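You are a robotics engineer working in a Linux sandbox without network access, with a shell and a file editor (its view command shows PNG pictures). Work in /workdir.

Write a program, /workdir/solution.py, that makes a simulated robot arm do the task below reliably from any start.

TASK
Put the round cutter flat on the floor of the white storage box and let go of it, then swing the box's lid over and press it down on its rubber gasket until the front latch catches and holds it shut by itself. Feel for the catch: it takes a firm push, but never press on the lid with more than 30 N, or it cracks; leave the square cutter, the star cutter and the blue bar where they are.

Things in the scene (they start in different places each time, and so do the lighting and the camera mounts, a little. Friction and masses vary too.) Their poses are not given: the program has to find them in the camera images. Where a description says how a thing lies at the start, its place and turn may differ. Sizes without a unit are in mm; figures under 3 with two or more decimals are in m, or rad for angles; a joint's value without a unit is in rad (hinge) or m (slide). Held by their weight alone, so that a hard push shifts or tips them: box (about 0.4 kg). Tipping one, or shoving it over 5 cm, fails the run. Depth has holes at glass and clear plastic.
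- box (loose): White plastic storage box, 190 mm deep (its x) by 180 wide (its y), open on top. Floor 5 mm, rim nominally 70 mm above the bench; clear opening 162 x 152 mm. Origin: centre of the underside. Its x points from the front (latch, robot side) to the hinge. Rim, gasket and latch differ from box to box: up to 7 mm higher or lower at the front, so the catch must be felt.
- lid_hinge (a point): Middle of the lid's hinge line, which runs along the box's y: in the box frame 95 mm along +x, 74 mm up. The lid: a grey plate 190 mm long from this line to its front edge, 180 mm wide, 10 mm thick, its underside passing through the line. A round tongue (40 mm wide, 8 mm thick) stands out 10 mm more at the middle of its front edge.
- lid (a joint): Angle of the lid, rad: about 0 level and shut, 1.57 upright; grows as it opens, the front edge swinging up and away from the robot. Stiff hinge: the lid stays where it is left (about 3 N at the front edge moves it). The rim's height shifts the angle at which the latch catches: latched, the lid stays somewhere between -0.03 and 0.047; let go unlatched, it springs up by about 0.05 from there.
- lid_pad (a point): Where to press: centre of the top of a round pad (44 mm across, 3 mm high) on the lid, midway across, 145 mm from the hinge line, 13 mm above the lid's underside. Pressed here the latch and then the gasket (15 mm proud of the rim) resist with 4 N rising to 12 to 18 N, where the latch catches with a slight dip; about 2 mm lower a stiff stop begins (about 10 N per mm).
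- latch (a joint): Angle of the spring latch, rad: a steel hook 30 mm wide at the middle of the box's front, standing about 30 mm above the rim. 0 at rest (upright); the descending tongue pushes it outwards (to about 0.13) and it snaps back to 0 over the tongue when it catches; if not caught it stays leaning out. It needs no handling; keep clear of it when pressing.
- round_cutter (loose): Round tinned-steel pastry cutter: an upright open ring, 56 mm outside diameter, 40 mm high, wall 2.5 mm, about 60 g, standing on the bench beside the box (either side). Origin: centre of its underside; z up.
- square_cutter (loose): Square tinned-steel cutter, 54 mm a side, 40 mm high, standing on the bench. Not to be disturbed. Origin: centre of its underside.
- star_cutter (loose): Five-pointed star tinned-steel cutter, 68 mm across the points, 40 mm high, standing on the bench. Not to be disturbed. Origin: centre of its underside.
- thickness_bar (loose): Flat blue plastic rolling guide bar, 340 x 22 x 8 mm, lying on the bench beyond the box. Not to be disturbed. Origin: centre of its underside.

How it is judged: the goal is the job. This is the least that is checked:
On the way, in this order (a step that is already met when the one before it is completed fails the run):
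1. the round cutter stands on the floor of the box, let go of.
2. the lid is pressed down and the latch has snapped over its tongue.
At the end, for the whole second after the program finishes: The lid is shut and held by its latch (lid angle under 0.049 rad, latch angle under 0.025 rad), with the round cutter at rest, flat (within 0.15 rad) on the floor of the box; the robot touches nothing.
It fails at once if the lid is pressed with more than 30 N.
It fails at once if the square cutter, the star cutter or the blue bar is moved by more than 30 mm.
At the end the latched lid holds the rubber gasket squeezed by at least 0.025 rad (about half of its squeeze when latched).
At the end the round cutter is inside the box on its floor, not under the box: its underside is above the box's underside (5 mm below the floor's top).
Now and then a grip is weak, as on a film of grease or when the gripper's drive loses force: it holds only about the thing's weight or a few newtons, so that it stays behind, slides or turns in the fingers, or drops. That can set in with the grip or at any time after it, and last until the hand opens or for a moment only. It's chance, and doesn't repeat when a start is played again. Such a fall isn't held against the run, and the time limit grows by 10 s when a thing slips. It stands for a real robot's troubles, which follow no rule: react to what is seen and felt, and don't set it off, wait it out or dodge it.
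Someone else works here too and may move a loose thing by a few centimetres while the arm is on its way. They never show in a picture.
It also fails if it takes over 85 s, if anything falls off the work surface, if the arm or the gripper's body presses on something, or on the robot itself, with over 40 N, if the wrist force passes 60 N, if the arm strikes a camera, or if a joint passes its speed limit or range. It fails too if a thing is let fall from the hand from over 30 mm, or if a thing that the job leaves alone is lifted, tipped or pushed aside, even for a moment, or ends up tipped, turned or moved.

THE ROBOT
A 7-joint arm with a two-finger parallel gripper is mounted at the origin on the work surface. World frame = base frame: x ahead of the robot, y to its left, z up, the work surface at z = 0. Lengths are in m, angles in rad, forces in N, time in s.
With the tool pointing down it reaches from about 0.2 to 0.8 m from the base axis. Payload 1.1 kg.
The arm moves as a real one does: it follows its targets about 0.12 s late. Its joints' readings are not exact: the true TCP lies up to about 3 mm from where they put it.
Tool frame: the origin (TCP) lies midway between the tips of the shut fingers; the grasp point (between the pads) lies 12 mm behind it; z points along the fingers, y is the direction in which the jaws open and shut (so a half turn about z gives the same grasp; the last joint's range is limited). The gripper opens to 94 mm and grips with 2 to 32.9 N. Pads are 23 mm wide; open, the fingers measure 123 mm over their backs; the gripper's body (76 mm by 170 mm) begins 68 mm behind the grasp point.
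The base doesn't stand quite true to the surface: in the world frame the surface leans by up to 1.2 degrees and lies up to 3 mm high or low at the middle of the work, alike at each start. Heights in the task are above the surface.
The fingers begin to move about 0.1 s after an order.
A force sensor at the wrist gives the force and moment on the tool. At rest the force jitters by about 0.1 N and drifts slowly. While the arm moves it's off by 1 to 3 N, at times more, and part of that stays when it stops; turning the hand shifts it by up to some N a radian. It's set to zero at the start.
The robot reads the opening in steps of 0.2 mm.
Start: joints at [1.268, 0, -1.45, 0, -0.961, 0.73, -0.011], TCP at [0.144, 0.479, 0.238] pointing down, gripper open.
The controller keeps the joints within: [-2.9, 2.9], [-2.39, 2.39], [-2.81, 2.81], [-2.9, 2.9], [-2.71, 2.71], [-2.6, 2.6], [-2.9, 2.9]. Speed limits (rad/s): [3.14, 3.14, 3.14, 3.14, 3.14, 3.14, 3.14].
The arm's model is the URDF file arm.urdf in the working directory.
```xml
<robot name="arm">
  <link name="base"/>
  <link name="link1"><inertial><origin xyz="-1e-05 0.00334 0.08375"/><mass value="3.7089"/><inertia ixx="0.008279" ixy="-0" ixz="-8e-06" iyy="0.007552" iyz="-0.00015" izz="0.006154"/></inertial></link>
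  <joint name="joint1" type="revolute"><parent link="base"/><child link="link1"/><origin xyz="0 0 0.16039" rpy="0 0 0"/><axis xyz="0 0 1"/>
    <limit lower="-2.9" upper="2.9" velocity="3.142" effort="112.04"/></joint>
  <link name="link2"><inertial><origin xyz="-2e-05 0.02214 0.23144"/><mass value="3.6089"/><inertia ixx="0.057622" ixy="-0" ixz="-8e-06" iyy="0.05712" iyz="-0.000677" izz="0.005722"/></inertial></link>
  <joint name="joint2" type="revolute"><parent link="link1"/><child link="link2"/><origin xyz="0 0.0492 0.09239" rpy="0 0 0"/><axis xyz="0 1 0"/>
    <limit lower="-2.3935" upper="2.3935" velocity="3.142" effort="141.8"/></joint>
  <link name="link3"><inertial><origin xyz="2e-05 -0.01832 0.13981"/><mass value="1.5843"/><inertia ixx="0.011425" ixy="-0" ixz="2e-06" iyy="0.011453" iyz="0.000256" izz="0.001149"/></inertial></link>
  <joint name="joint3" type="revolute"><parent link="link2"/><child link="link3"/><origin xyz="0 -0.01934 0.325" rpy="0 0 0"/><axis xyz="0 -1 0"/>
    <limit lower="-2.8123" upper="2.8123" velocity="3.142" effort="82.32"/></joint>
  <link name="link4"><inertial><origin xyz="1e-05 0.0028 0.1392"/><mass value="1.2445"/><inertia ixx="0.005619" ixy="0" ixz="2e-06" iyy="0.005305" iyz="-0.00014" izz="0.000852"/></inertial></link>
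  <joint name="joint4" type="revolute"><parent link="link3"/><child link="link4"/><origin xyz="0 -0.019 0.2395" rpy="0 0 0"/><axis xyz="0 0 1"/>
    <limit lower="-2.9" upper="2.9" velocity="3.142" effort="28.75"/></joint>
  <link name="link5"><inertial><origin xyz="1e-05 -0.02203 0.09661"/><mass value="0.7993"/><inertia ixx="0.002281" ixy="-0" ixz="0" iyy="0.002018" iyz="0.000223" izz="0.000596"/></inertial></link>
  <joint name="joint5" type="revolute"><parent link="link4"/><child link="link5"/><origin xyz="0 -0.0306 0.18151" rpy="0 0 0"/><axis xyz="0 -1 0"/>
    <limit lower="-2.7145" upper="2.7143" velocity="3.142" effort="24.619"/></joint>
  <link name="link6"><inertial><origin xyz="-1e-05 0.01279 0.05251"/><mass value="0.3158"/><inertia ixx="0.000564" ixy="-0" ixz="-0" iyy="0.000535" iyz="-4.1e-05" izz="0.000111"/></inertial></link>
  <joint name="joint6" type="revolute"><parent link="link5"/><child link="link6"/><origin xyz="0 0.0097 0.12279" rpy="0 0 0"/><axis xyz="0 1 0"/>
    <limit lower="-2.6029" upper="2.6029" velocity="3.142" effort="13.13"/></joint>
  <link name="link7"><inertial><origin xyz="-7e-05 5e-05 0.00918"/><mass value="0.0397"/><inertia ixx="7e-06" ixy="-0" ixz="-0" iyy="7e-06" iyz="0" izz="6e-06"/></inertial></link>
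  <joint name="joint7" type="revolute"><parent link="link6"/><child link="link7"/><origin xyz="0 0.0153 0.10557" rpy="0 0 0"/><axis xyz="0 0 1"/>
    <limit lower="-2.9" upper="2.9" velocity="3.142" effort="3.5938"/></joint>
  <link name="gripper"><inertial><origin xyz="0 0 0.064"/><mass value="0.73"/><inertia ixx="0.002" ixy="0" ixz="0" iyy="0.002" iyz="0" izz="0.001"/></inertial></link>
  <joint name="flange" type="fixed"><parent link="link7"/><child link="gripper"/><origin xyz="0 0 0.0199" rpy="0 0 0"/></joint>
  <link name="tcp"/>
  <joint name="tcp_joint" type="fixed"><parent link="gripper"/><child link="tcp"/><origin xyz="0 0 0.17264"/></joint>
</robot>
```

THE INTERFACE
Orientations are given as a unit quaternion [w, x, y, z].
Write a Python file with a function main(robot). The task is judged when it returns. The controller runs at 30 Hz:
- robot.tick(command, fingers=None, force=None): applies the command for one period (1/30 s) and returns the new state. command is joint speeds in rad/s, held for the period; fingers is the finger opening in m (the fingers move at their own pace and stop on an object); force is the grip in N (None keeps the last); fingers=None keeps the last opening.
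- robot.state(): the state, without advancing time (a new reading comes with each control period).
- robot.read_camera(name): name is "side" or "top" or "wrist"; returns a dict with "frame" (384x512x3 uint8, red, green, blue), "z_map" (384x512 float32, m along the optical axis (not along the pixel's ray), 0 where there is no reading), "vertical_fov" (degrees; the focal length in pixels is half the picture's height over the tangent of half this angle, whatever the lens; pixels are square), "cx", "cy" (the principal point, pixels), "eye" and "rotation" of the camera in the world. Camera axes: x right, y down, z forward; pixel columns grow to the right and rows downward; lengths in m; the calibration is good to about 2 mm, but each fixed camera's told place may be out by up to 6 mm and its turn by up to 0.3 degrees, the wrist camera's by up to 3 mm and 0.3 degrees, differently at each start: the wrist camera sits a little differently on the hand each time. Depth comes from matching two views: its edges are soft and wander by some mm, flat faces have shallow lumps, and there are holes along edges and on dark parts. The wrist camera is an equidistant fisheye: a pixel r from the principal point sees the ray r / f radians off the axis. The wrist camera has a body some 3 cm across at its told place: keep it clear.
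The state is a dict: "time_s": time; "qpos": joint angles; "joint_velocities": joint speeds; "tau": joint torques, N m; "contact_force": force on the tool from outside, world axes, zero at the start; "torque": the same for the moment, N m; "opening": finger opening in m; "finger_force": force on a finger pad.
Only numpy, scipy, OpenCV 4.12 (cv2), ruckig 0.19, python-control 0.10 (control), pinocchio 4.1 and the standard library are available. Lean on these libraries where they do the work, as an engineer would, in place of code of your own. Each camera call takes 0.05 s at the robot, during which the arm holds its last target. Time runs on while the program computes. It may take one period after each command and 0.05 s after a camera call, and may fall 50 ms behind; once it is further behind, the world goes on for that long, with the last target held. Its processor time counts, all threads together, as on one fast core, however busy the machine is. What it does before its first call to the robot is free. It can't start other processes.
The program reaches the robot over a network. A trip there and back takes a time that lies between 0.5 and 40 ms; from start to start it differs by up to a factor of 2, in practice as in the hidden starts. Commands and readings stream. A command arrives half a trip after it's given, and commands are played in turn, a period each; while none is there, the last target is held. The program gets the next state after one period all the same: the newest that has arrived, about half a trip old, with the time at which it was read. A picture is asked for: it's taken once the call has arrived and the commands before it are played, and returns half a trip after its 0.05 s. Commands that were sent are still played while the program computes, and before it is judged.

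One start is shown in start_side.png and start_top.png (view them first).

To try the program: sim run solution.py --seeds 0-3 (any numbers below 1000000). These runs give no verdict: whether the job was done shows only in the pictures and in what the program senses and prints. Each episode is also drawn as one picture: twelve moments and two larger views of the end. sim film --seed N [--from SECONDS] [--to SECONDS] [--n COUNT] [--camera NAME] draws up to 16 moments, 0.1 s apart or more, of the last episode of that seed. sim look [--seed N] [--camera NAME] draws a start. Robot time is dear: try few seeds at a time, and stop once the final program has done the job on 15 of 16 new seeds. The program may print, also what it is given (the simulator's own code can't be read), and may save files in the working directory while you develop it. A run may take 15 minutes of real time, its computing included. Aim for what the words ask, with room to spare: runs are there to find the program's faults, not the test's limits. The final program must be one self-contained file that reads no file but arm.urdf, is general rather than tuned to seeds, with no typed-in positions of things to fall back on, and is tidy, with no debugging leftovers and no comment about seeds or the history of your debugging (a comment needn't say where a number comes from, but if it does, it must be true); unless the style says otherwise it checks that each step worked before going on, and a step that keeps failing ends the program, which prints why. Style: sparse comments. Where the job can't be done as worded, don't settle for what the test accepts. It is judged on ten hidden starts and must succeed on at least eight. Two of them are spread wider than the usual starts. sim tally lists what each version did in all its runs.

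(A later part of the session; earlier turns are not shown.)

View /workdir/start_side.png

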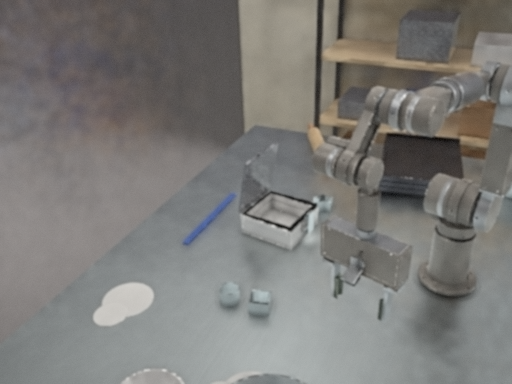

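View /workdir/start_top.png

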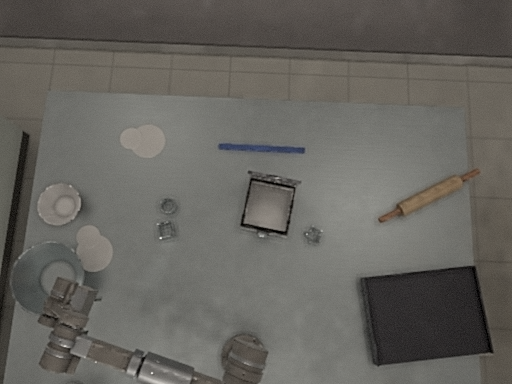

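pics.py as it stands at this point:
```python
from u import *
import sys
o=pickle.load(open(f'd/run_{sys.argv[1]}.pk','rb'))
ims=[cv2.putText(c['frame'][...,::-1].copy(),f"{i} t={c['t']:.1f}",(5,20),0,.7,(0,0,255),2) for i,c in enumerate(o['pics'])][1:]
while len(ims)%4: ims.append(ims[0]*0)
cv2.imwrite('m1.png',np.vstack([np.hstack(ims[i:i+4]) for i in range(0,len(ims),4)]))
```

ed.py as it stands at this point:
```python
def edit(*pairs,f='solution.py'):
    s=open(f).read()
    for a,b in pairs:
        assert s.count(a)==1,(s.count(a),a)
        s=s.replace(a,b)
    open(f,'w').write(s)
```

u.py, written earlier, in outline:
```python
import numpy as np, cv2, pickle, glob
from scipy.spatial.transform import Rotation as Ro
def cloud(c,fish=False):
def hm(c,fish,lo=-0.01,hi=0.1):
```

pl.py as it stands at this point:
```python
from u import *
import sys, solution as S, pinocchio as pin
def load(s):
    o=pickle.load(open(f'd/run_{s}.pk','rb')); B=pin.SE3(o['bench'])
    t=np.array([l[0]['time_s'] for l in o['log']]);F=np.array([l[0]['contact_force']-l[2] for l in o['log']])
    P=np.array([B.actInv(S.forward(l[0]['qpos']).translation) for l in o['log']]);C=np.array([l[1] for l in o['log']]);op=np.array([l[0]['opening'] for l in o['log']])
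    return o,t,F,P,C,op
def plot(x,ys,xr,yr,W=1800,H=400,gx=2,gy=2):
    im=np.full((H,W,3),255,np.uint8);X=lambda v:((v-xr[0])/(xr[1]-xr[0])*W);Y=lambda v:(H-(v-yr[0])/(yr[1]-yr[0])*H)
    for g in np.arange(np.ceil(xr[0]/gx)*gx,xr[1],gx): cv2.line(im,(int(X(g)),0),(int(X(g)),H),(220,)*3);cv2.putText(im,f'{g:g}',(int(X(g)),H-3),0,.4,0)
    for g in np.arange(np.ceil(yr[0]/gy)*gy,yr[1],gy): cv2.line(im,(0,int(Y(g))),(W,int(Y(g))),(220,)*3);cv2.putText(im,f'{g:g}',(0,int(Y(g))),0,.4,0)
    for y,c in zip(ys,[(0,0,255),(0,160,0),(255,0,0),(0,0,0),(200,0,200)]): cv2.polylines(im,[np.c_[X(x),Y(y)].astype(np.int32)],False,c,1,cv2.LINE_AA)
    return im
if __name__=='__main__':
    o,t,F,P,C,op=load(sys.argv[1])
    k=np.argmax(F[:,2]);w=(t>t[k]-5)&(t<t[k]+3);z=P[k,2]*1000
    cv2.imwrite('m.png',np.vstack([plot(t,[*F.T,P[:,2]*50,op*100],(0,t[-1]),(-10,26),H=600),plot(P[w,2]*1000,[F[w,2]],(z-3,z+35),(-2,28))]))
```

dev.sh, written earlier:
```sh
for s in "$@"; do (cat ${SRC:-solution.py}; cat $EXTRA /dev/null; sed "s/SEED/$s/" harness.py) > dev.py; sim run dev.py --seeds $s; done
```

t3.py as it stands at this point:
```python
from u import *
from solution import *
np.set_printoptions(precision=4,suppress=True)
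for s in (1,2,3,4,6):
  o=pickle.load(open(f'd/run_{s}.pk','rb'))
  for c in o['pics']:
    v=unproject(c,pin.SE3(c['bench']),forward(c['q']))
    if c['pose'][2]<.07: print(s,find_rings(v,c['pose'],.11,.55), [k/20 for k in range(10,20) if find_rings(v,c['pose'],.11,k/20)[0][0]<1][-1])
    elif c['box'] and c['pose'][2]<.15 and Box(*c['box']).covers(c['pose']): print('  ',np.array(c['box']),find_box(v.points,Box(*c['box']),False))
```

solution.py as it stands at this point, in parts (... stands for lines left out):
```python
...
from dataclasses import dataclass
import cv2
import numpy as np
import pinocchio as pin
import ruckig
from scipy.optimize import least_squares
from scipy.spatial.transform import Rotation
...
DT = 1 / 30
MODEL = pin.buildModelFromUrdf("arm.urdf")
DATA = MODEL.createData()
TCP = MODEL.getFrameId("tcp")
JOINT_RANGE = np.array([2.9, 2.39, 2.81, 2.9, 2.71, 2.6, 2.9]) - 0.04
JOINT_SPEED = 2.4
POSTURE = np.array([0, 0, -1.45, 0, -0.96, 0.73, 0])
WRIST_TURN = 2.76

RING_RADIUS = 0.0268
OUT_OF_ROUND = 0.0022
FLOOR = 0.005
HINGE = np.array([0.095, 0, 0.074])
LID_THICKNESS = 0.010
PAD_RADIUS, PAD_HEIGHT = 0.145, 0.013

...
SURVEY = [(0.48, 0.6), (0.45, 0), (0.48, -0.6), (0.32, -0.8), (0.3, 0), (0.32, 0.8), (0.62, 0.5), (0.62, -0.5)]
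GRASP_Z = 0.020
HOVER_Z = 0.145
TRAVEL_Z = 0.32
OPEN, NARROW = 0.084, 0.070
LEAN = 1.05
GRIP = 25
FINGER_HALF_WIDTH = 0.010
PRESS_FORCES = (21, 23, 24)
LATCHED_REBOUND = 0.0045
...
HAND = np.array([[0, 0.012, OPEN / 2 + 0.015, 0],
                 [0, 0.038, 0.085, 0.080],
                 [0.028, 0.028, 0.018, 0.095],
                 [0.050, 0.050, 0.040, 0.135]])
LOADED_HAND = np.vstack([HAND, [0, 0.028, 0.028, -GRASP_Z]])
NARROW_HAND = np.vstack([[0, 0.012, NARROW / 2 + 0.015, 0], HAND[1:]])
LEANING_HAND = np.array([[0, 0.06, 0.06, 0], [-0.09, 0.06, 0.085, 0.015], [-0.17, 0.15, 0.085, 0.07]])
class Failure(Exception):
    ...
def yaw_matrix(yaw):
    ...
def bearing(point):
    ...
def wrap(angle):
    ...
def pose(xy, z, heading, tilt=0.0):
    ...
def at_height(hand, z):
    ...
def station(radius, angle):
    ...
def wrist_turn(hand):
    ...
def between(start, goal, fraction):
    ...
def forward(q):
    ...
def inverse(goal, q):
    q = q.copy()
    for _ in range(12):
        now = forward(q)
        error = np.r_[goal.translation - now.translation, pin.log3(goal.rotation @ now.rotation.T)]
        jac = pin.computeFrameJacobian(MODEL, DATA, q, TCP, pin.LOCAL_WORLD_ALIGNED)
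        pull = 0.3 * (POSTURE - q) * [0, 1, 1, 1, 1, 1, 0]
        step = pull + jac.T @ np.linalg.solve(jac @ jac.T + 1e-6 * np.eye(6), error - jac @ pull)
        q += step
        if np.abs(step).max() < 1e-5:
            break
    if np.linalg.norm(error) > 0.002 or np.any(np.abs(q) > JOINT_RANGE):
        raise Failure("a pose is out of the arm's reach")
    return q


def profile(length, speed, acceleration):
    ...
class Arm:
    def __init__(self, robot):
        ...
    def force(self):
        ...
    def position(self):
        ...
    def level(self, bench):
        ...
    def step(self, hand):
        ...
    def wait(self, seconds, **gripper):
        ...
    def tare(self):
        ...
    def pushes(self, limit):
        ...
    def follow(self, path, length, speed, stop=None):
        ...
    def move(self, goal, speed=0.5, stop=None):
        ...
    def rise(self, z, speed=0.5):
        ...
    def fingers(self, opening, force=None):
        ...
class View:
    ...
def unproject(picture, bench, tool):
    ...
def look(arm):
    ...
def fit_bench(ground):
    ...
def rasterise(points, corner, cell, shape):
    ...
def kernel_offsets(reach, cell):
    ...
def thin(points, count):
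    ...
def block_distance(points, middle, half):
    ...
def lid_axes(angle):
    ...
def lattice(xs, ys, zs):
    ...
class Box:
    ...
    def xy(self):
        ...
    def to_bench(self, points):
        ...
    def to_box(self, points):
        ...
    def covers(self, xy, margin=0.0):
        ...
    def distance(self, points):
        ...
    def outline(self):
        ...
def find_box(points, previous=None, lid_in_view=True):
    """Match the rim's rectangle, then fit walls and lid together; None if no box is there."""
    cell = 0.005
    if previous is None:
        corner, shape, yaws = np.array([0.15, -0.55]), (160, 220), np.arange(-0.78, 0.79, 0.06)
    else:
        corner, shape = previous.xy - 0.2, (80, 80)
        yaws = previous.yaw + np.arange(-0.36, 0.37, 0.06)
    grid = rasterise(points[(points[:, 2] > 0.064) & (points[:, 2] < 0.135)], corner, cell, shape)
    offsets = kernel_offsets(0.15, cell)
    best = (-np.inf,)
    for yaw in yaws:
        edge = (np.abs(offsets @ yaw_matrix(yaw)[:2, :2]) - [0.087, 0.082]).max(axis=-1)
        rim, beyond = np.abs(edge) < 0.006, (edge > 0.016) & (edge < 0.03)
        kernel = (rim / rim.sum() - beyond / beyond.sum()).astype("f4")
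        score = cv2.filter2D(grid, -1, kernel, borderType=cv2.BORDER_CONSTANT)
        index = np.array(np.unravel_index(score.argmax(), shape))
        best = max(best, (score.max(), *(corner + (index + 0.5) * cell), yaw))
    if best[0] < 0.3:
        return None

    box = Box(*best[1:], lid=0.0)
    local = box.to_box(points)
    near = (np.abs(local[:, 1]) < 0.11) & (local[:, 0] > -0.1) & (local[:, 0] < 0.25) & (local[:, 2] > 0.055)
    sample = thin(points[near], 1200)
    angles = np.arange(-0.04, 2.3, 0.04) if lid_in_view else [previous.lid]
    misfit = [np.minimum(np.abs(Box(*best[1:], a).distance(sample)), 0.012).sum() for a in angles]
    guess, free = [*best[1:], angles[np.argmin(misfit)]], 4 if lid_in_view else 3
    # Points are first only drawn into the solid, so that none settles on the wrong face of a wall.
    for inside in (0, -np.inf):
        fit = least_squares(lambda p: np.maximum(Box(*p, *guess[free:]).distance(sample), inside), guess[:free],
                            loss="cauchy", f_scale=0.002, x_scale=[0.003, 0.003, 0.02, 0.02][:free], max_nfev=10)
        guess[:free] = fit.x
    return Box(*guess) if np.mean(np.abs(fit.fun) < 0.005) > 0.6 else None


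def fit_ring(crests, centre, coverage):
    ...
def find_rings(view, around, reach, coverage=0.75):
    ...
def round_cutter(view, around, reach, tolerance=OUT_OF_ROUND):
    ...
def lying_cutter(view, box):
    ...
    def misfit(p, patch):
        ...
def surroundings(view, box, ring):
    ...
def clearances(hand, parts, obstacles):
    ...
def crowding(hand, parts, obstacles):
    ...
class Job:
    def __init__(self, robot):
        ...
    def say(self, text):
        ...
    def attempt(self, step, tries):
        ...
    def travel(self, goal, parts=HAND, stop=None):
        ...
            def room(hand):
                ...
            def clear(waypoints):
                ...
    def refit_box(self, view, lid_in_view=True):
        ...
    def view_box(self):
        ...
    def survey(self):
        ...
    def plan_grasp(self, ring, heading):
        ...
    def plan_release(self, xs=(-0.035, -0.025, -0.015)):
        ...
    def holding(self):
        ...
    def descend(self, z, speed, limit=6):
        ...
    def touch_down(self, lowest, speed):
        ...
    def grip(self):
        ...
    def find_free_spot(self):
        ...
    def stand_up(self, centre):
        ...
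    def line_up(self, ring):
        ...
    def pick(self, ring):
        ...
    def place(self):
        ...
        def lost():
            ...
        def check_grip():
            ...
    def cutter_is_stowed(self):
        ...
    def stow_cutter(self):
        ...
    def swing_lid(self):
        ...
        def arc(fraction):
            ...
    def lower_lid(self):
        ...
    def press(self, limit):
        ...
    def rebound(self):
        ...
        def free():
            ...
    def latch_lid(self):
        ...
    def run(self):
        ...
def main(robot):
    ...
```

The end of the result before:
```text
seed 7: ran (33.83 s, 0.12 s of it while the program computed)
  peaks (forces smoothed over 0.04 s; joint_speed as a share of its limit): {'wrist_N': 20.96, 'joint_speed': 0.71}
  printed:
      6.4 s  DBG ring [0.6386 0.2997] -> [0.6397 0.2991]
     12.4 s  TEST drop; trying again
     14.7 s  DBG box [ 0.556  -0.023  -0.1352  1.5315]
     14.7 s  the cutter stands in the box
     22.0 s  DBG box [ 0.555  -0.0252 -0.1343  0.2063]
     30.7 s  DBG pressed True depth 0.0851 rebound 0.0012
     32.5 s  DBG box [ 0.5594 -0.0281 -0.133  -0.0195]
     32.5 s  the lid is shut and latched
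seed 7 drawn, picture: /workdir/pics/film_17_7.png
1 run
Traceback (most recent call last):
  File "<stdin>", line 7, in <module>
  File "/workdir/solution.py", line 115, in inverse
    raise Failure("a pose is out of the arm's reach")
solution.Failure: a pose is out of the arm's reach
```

```bash
cd /workdir; python pics.py 7; python - <<'E'
from solution import *
np.set_printoptions(precision=2,suppress=True)
for r in (.55,.63):
  q=POSTURE.copy()
  for a,b in ((pose([.5,0],.24,0),pose([r,0],.145,0)),(pose([r,0],.145,0),pose([r,0],.018,0,LEAN))):
   for s in np.linspace(0,1,40):
    h=between(a,b,s)
    try: q=inverse(pin.SE3(pin.rpy.rpyToMatrix(0,np.pi-h[4],h[3]),h[:3].copy()),q)
    except Failure: print('fail',h,q);break
  print(q,[DATA.oMi[i].translation for i in (3,5,6)])
E
```

View /workdir/m1.png

```text
fail [0.55 0.   0.03 0.   0.92] [-0.03 -0.35 -2.56  0.5  -0.05 -0.01 -0.52]
[-0.03 -0.35 -2.56  0.5  -0.05 -0.01 -0.52] [array([-0.11,  0.04,  0.56]), array([0.2 , 0.  , 0.27]), array([0.3 , 0.  , 0.21])]
fail [0.63 0.   0.04 0.   0.89] [-0.04 -0.05 -2.25  0.38 -0.25 -0.17 -0.4 ]
[-0.04 -0.05 -2.25  0.38 -0.25 -0.17 -0.4 ] [array([-0.02,  0.03,  0.58]), array([0.29, 0.01, 0.29]), array([0.39, 0.  , 0.22])]
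```

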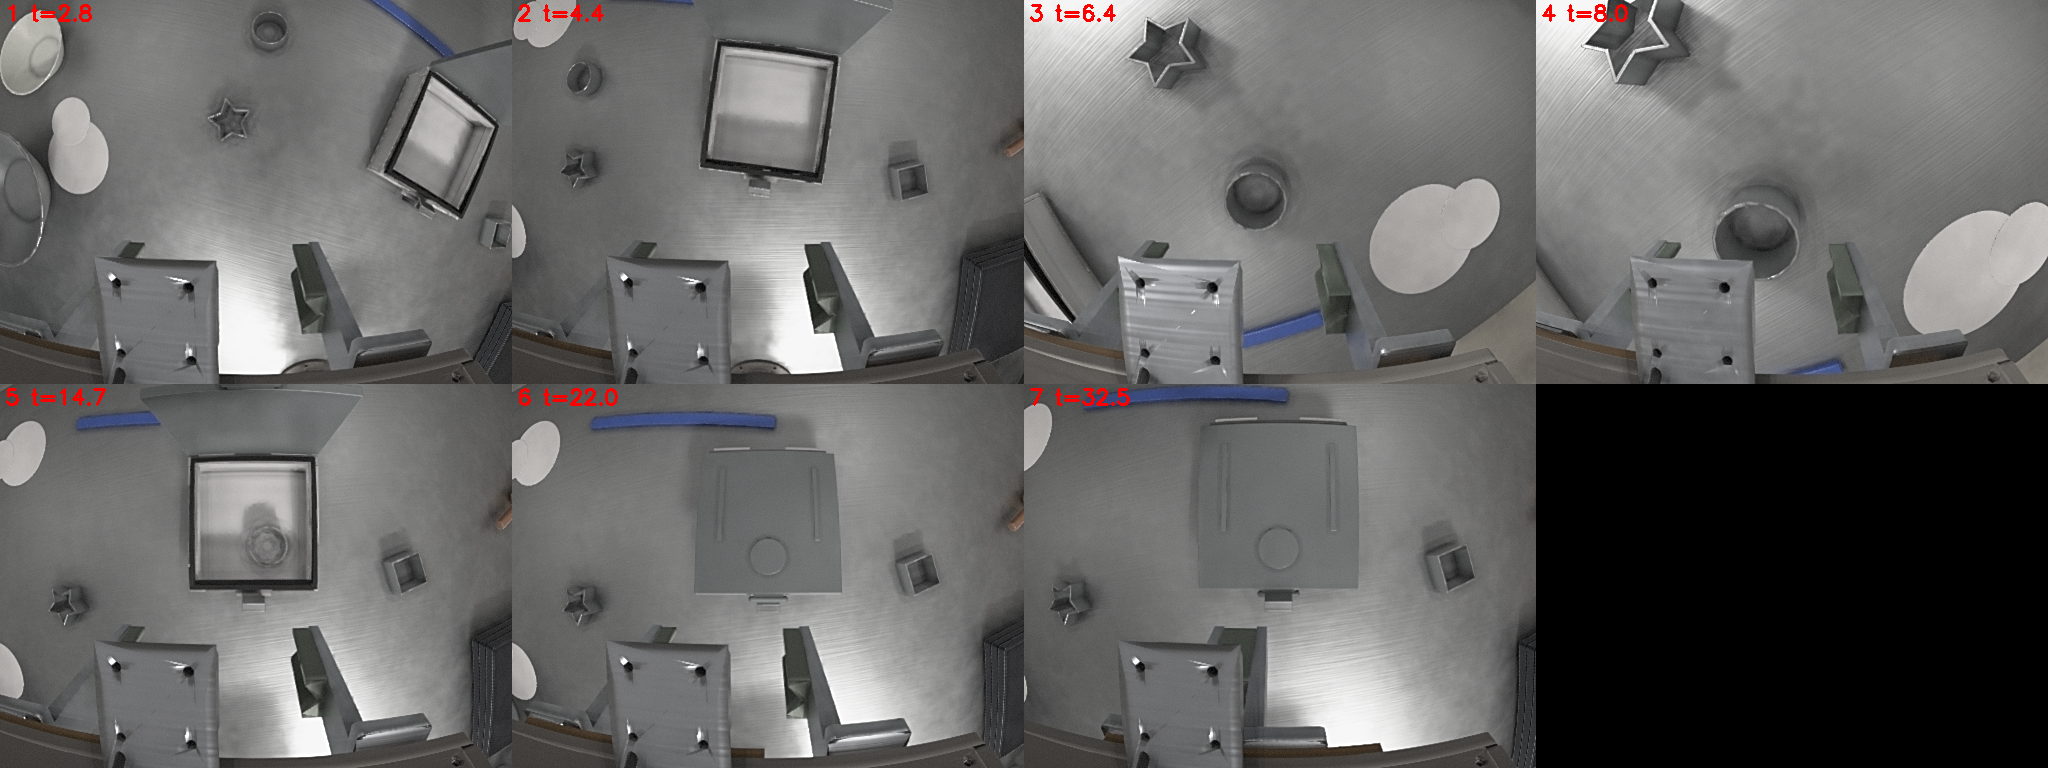

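```bash
cd /workdir; python - <<'E'
from ed import edit
edit(("jac @ jac.T + 1e-6 * np.eye(6)","jac @ jac.T + DAMPING"),
("np.linalg.norm(error) > 0.002 or","np.linalg.norm(error[:3]) > 0.002 or np.linalg.norm(error[3:]) > 0.05 or"),
("WRIST_TURN = 2.76\n","WRIST_TURN = 2.76\nDAMPING = np.diag([1e-6] * 3 + [0.008] * 3)\n"))
E
python - <<'E'
from solution import *
np.set_printoptions(precision=3,suppress=True)
B=pin.SE3(pin.exp3(np.array([0.005,-.008,0])),np.zeros(3))
for r in (.55,.63):
 for an in (-.8,.8):
  q=POSTURE.copy();q[0]=an;u=np.array([np.cos(an),np.sin(an)]);m=0
  for a,b in ((pose(.5*u,.24,an),pose(r*u,.145,an)),(pose(r*u,.145,an),pose(r*u,.018,an,LEAN))):
   for s in np.linspace(0,1,50):
    h=between(a,b,s);G=B*pin.SE3(pin.rpy.rpyToMatrix(0,np.pi-h[4],h[3]),h[:3].copy())
    q2=inverse(G,q)
    if s: m=max(m,abs(q2-q).max())
    q=q2
   print(pin.log6(G.actInv(forward(q))).vector*1000)
  print(q,m)
E
cat > drop.py <<'E'

_pl=Job.place
_done=[]
def _p(j):
    if _done: return _pl(j)
    _done.append(1); a=j.arm
    a.rise(HOVER_Z); r=j.plan_release([-0.045])
    g=pose(j.box.to_bench([-0.035,DROPY,0]),0.118,r[3]); g[3]=bearing(g)+wrist_turn(r)
    j.travel(at_height(g,HOVER_Z),LOADED_HAND); a.move(g); a.wait(0.3); a.fingers(0.094)
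    raise Failure("TEST drop")
Job.place=_p
DROPY=0.072
E
EXTRA=drop.py bash dev.sh 7;python pics.py 7
```

View /workdir/m1.png

```text
[ 0.     0.    -0.     0.017 -0.081 -0.   ]
[-0.001  0.     0.001  1.492  5.749 -0.   ]
[-0.815 -0.216 -2.567 -0.064 -0.259 -0.516  0.062] 0.14418390421764699
[ 0.    -0.    -0.    -0.013 -0.037  0.   ]
[-0.001  0.     0.001  0.913  5.795 -0.   ]
[ 0.788 -0.231 -2.573 -0.034 -0.261 -0.515  0.025] 0.055710916825452664
[ 0.001  0.     0.     0.03  -1.525 -0.   ]
[-0.001  0.     0.     1.186  5.574  0.   ]
[-0.814  0.05  -2.33  -0.054 -0.204 -0.49   0.053] 0.11503459746132756
[ 0.001 -0.     0.    -0.009 -1.469  0.   ]
[-0.001  0.     0.     0.685  5.617  0.   ]
[ 0.789  0.038 -2.335 -0.027 -0.205 -0.49   0.019] 0.04437083618639021
seed 7: ran (52.3 s, 0.23 s of it while the program computed)
  peaks (forces smoothed over 0.04 s; joint_speed as a share of its limit): {'wrist_N': 21.07, 'joint_speed': 0.71}
  printed:
      6.5 s  DBG ring [0.6386 0.2997] -> [0.6397 0.2995]
     13.1 s  TEST drop; trying again
     15.9 s  DBG box [ 0.5557 -0.024  -0.1359  1.5325]
     19.0 s  DBG ring [0.6306 0.2989] -> [0.6361 0.2968]
     24.7 s  DBG box [ 0.5593 -0.0231 -0.135   1.4575]
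     28.3 s  DBG touched down at 30.3 mm
     33.0 s  DBG box [ 0.5555 -0.0256 -0.1337  1.5319]
     33.0 s  the cutter stands in the box
     40.2 s  DBG box [ 0.5544 -0.0244 -0.1242  0.2069]
     49.1 s  DBG pressed True depth 0.0850 rebound 0.0013
     50.9 s  DBG box [ 0.5586 -0.0261 -0.1306 -0.0194]
     50.9 s  the lid is shut and latched
seed 7 drawn, picture: /workdir/pics/film_18_7.png
1 run
```

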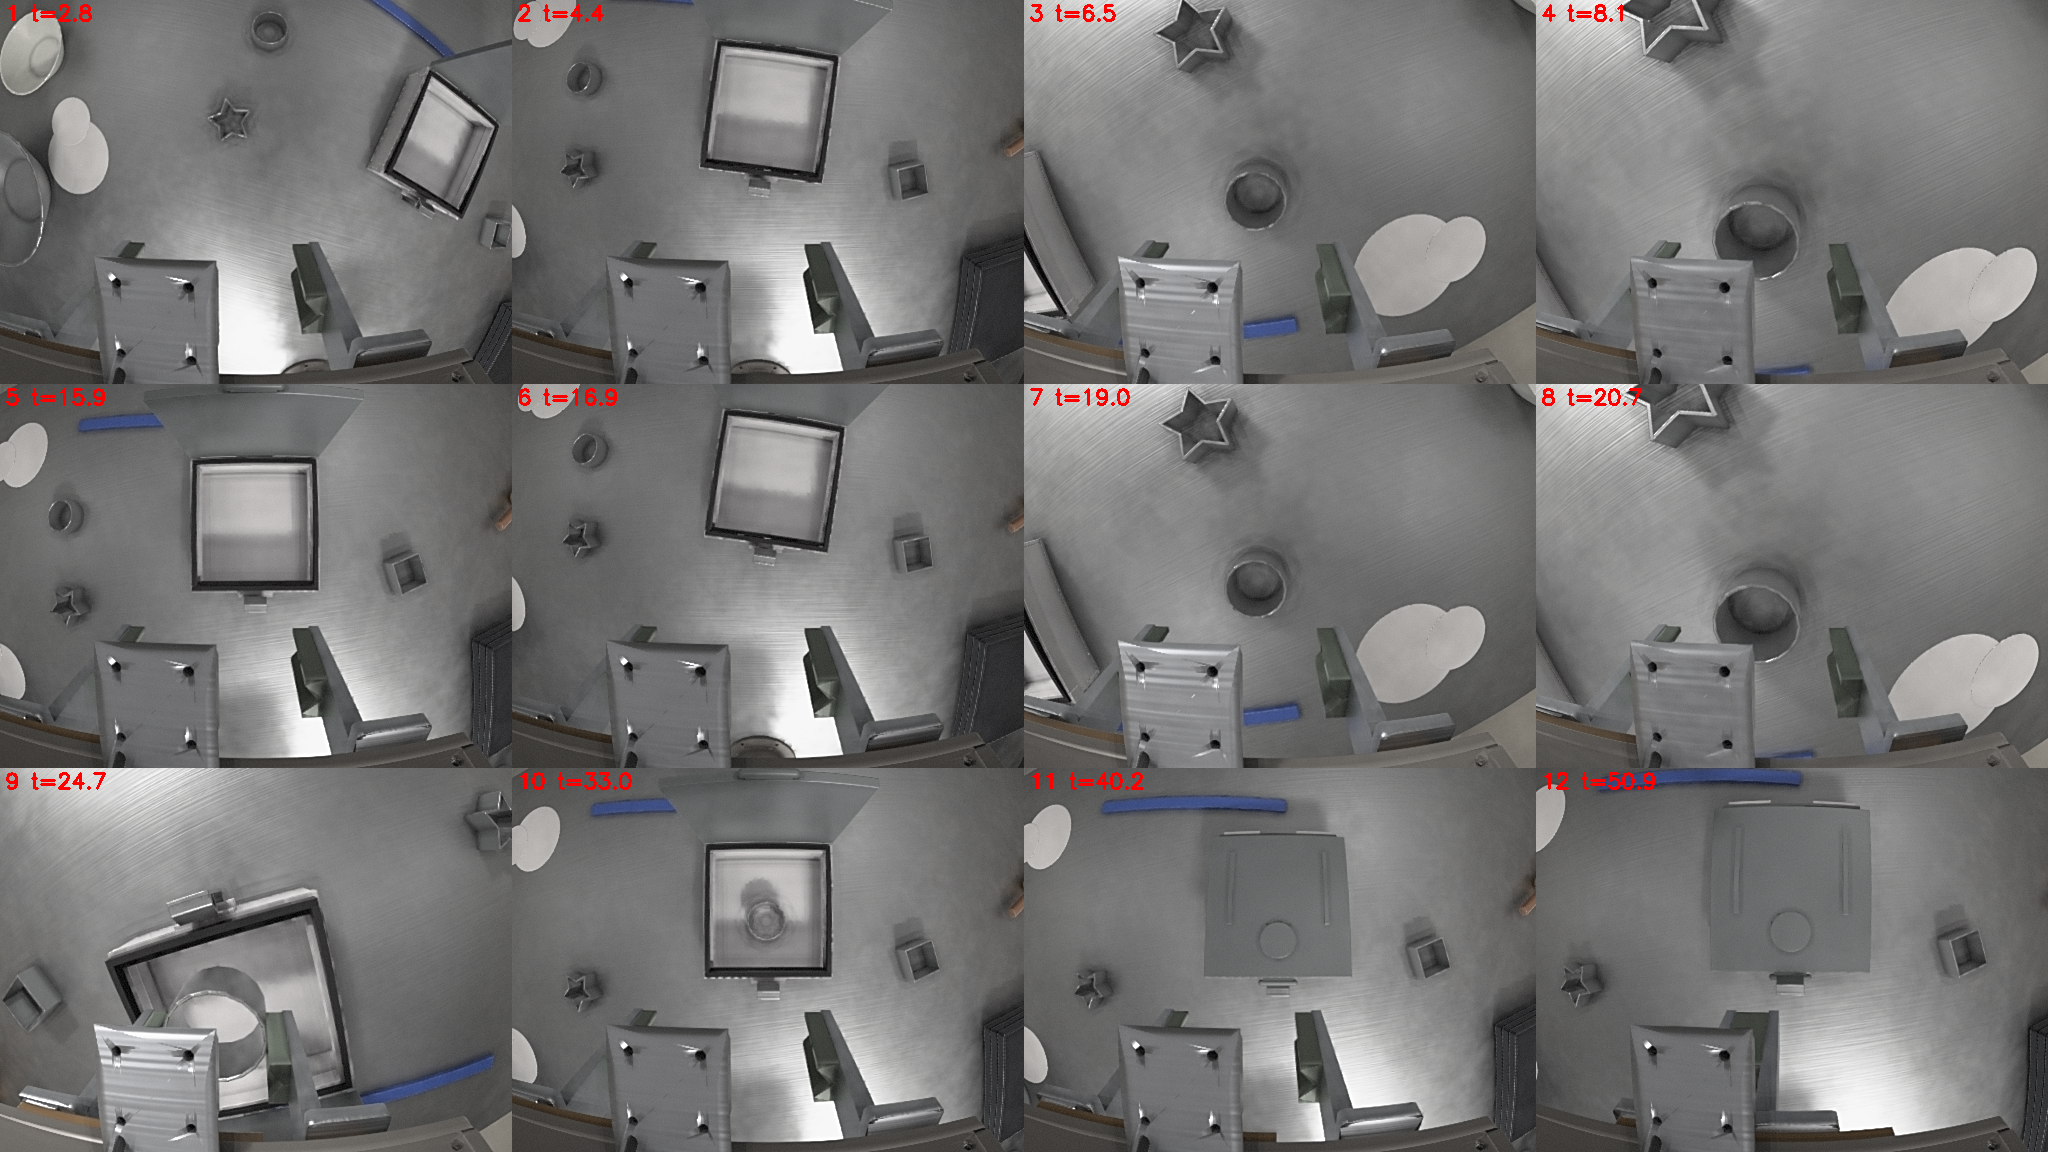

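```bash
cd /workdir; python - <<'E'
from ed import edit
edit(("""    angles = np.arange(-0.04, 2.3, 0.04) if lid_in_view else [previous.lid]
    misfit = [np.minimum(np.abs(Box(*best[1:], a).distance(sample)), 0.012).sum() for a in angles]
    guess, free = [*best[1:], angles[np.argmin(misfit)]], 4 if lid_in_view else 3
""","""    angles = np.arange(-0.04, 2.3, 0.025) if lid_in_view else [previous.lid]
    guess, free = [*best[1:], 0.0], 4 if lid_in_view else 3
"""),
("""    for inside in (0, -np.inf):
""","""    for inside in (0, -np.inf):
        guess[3] = min(angles, key=lambda a: np.minimum(np.abs(Box(*guess[:3], a).distance(sample)), 0.012).sum())
"""))
E
cat > t4.py <<'E'
from u import *
from solution import *
import time,sys
np.set_printoptions(precision=3,suppress=True)
for s in sys.argv[1:]:
  o=pickle.load(open(f'd/run_{s}.pk','rb'));print(s)
  for c in o['pics'][1:]:
    if c['pose'][2]<.2: continue
    v=unproject(c,pin.SE3(c['bench']),forward(c['q']));t=time.time();b=find_box(v.points)
    print('  ',c['pose'],b and np.array(list(vars(b).values())),round(time.time()-t,2),[round(float(r[0])*1000,1) for r in find_rings(v,c['pose'],.36)], b and lying_cutter(v,b))
E
python t4.py 1 2 3 4 6 7 8 9; EXTRA=drop.py bash dev.sh 7
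```

```text
1
   [0.399 0.271 0.339 0.3   0.1  ] [0.53  0.153 0.229 1.499] 0.1 [0.8, 4.3] None
   [0.451 0.154 0.31  0.229 0.2  ] [0.529 0.154 0.226 1.495] 0.1 [0.6, 3.7] None
   [0.403 0.146 0.2   0.226 0.1  ] [0.528 0.154 0.234 0.218] 0.1 [3.0] None
   [0.402 0.145 0.2   0.234 0.1  ] [0.523 0.153 0.234 0.046] 0.1 [3.1] None
2
   [0.4  0.27 0.34 0.3  0.1 ] [ 0.582  0.015 -0.209  1.506] 0.1 [4.3] None
   [ 0.45 -0.    0.34 -0.    0.1 ] [ 0.581  0.016 -0.204  1.506] 0.1 [3.5, 4.0] None
   [ 0.396 -0.271  0.34  -0.3    0.1  ] [ 0.58   0.016 -0.195  1.5  ] 0.1 [1.1, inf, inf, inf, inf, inf] None
   [ 0.347 -0.357  0.34  -0.4    0.1  ] [ 0.579  0.015 -0.203  1.542] 0.1 [0.8, inf, inf, inf, inf, inf] None
   [0.541 0.015 0.34  0.014 0.1  ] [ 0.581  0.015 -0.204  1.505] 0.09 [3.2, 5.5] None
   [ 0.513  0.054  0.31  -0.195  0.2  ] [ 0.581  0.017 -0.205  1.506] 0.1 [0.7, 3.5, 5.4] None
   [ 0.507  0.053  0.31  -0.206  0.2  ] [ 0.578  0.019 -0.203  0.216] 0.1 [3.5, 4.9] None
   [ 0.478  0.055  0.25  -0.205  0.2  ] [ 0.582  0.017 -0.191  0.027] 0.11 [3.7, 5.1, inf] None
3
   [0.399 0.271 0.337 0.3   0.1  ] [0.541 0.022 0.039 1.638] 0.1 [0.9, 5.0] None
   [0.45 0.   0.34 0.   0.1 ] [0.54  0.021 0.044 1.641] 0.1 [1.4, 3.4, 5.3] None
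   [0.435 0.037 0.25  0.035 0.2  ] [0.54  0.02  0.04  1.634] 0.1 [1.0, 3.2, 5.0] None
   [0.46  0.036 0.31  0.041 0.2  ] [0.582 0.017 0.042 1.744] 0.1 [1.2, 3.5, 4.6] None
   [0.501 0.034 0.31  0.042 0.2  ] [0.582 0.018 0.044 0.228] 0.1 [3.8, 5.2] None
   [0.476 0.032 0.25  0.042 0.2  ] [ 0.585  0.019  0.049 -0.005] 0.1 [3.6, 4.8] None
4
   [0.399 0.271 0.343 0.3   0.1  ] [ 0.562  0.105 -0.203  1.63 ] 0.1 [1.2, 3.8] None
   [ 0.477  0.145  0.32  -0.205  0.2  ] [ 0.56   0.105 -0.209  1.636] 0.1 [0.9, 3.7] None
   [ 0.477  0.145  0.32  -0.209  0.2  ] [ 0.563  0.107 -0.205  0.194] 0.1 [3.8] None
   [ 0.464  0.148  0.25  -0.204  0.2  ] [ 0.565  0.104 -0.19   0.027] 0.1 [3.7] None
6
   [0.399 0.271 0.337 0.3   0.1  ] [ 0.515  0.091 -0.06   1.387] 0.1 [3.3] None
   [ 0.45 -0.    0.34 -0.    0.1 ] [ 0.515  0.093 -0.065  1.381] 0.1 [1.2, 4.8] None
   [ 0.438  0.119  0.31  -0.045  0.2  ] [ 0.514  0.095 -0.061  1.384] 0.1 [0.7, 3.7, 4.8] None
   [ 0.436  0.12   0.31  -0.061  0.2  ] [ 0.514  0.093 -0.064  0.233] 0.1 [3.3, 5.3] None
   [ 0.41   0.119  0.25  -0.064  0.2  ] [ 0.517  0.092 -0.053 -0.013] 0.11 [3.4, 4.8] None
7
   [0.399 0.27  0.342 0.3   0.1  ] [ 0.558 -0.028 -0.136  1.529] 0.1 [0.6, 5.6] None
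   [0.45 0.   0.34 0.   0.1 ] [ 0.556 -0.023 -0.139  1.533] 0.1 [1.4, 3.4, 4.6] None
   [ 0.469  0.008  0.32  -0.139  0.2  ] [ 0.556 -0.023 -0.136  1.532] 0.1 [1.4, 3.5, 5.2] None
   [0.429 0.007 0.34  0.008 0.1  ] [ 0.556 -0.022 -0.14   1.534] 0.1 [1.3, 3.4, 4.1] None
   [ 0.473  0.009  0.32  -0.135  0.2  ] [ 0.555 -0.026 -0.134  1.532] 0.1 [0.9, 3.3, 5.2] None
   [ 0.469  0.006  0.32  -0.134  0.2  ] [ 0.554 -0.024 -0.125  0.207] 0.1 [3.6, 4.9] None
   [ 0.453  0.008  0.25  -0.124  0.2  ] [ 0.558 -0.026 -0.129 -0.02 ] 0.1 [3.2, 4.1] None
8
   [0.4   0.27  0.339 0.3   0.1  ] [ 0.52  -0.01   0.134  1.392] 0.1 [3.3] None
   [0.45 0.   0.34 0.   0.1 ] [ 0.52  -0.01   0.142  1.391] 0.1 [0.9, 3.7, 5.2] None
   [ 0.431 -0.001  0.32   0.13   0.2  ] [ 0.519 -0.008  0.142  1.394] 0.1 [1.3, 3.8, 4.0] None
   [ 0.427 -0.001  0.32   0.142  0.2  ] [ 0.515 -0.011  0.142  0.222] 0.1 [3.6, 4.1] None
   [ 0.408 -0.006  0.25   0.143  0.2  ] [ 0.521 -0.009  0.157 -0.009] 0.1 [2.9, 4.9, inf] None
9
   [0.401 0.271 0.339 0.3   0.1  ] [ 0.594 -0.1    0.151  1.603] 0.1 [0.7, 4.4] None
   [ 0.45 -0.    0.34 -0.    0.1 ] [ 0.593 -0.103  0.145  1.595] 0.1 [3.4, 4.6] None
   [0.431 0.371 0.34  0.355 0.1  ] [ 0.594 -0.099  0.136  1.638] 0.1 [0.8, 5.2] None
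   [ 0.554 -0.096  0.34  -0.086  0.1  ] [ 0.593 -0.102  0.14   1.587] 0.1 [inf] None
   [ 0.501 -0.09   0.32   0.138  0.2  ] [ 0.593 -0.102  0.143  1.587] 0.1 [0.9] None
   [ 0.501 -0.095  0.32   0.143  0.2  ] [ 0.589 -0.103  0.14   0.226] 0.1 [3.6] None
   [ 0.483 -0.099  0.25   0.142  0.2  ] [ 0.595 -0.103  0.142  0.036] 0.1 [3.5] None
seed 7: ran (34.94 s, 0.23 s of it while the program computed)
  peaks (forces smoothed over 0.04 s; joint_speed as a share of its limit): {'wrist_N': 21.23, 'joint_speed': 0.71}
  printed:
      6.5 s  DBG ring [0.6386 0.2997] -> [0.6395 0.2994]
     13.0 s  TEST drop; trying again
     15.9 s  DBG box [ 0.5553 -0.0278 -0.1351  1.5314]
     15.9 s  the cutter stands in the box
     23.1 s  DBG box [ 0.5544 -0.0254 -0.1368  0.2072]
     31.7 s  DBG pressed True depth 0.0849 rebound 0.0014
     33.5 s  DBG box [ 0.5592 -0.0253 -0.1402 -0.0194]
     33.5 s  the lid is shut and latched
seed 7 drawn, picture: /workdir/pics/film_19_7.png
1 run
```

```bash
cd /workdir; cat > drop.py <<'E'

_pl=Job.place
_done=[]
PRESS_FORCES=(12.5,21,23)
def _p(j):
    if _done: return _pl(j)
    _done.append(1); a=j.arm
    a.rise(HOVER_Z); g=pose(a.pose,HOVER_Z,bearing(a.pose))
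    j.travel(g,LOADED_HAND); a.move(pose(g,0.045,g[3],1.25),0.3); j.touch_down(0.018,0.02); a.fingers(0.094); a.rise(0.1); a.move(at_height(g,.2))
    raise Failure("TEST lay")
Job.place=_p
E
EXTRA=drop.py bash dev.sh 3; python pics.py 3; python pl.py 3
```

View /workdir/m1.png

```text
seed 3: ran (82.78 s, 0.55 s of it while the program computed)
  peaks (forces smoothed over 0.04 s; joint_speed as a share of its limit): {'wrist_N': 22.14, 'joint_speed': 0.69}; upsets: ['round_cutter was moved 25 mm at 5.4 s']
  printed:
      6.2 s  DBG ring [0.4988 0.3511] -> [0.4888 0.3731]
      7.1 s  DBG ring [0.4888 0.3731] -> [0.4883 0.3731]
     18.5 s  TEST lay; trying again
     21.9 s  DBG lying [-0.044  0.354  0.027] 0.55 [0.04922778 0.066159   0.11177887 0.135633  ] [0.34188548 0.4308298  0.         0.9        0.        ]
     33.7 s  the cutter had fallen on its side; trying again
     38.8 s  DBG ring [0.3336 0.4206] -> [0.3349 0.4219]
     46.0 s  DBG box [0.5413 0.0208 0.0397 1.6431]
     49.8 s  DBG touched down at 25.9 mm
     53.4 s  DBG box [0.5398 0.0197 0.041  1.6414]
     53.4 s  the cutter stands in the box
     61.0 s  DBG box [0.54   0.0185 0.0449 0.2284]
     69.2 s  DBG pressed True depth 0.0871 rebound 0.0049
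     71.0 s  DBG box [0.5398 0.0172 0.0355 0.0425]
     71.0 s  the latch did not catch; trying again
     79.5 s  DBG pressed True depth 0.0829 rebound 0.0020
     81.3 s  DBG box [ 0.5396  0.0209  0.0404 -0.0058]
     81.3 s  the lid is shut and latched
seed 3 drawn, picture: /workdir/pics/film_20_3.png
1 run
```

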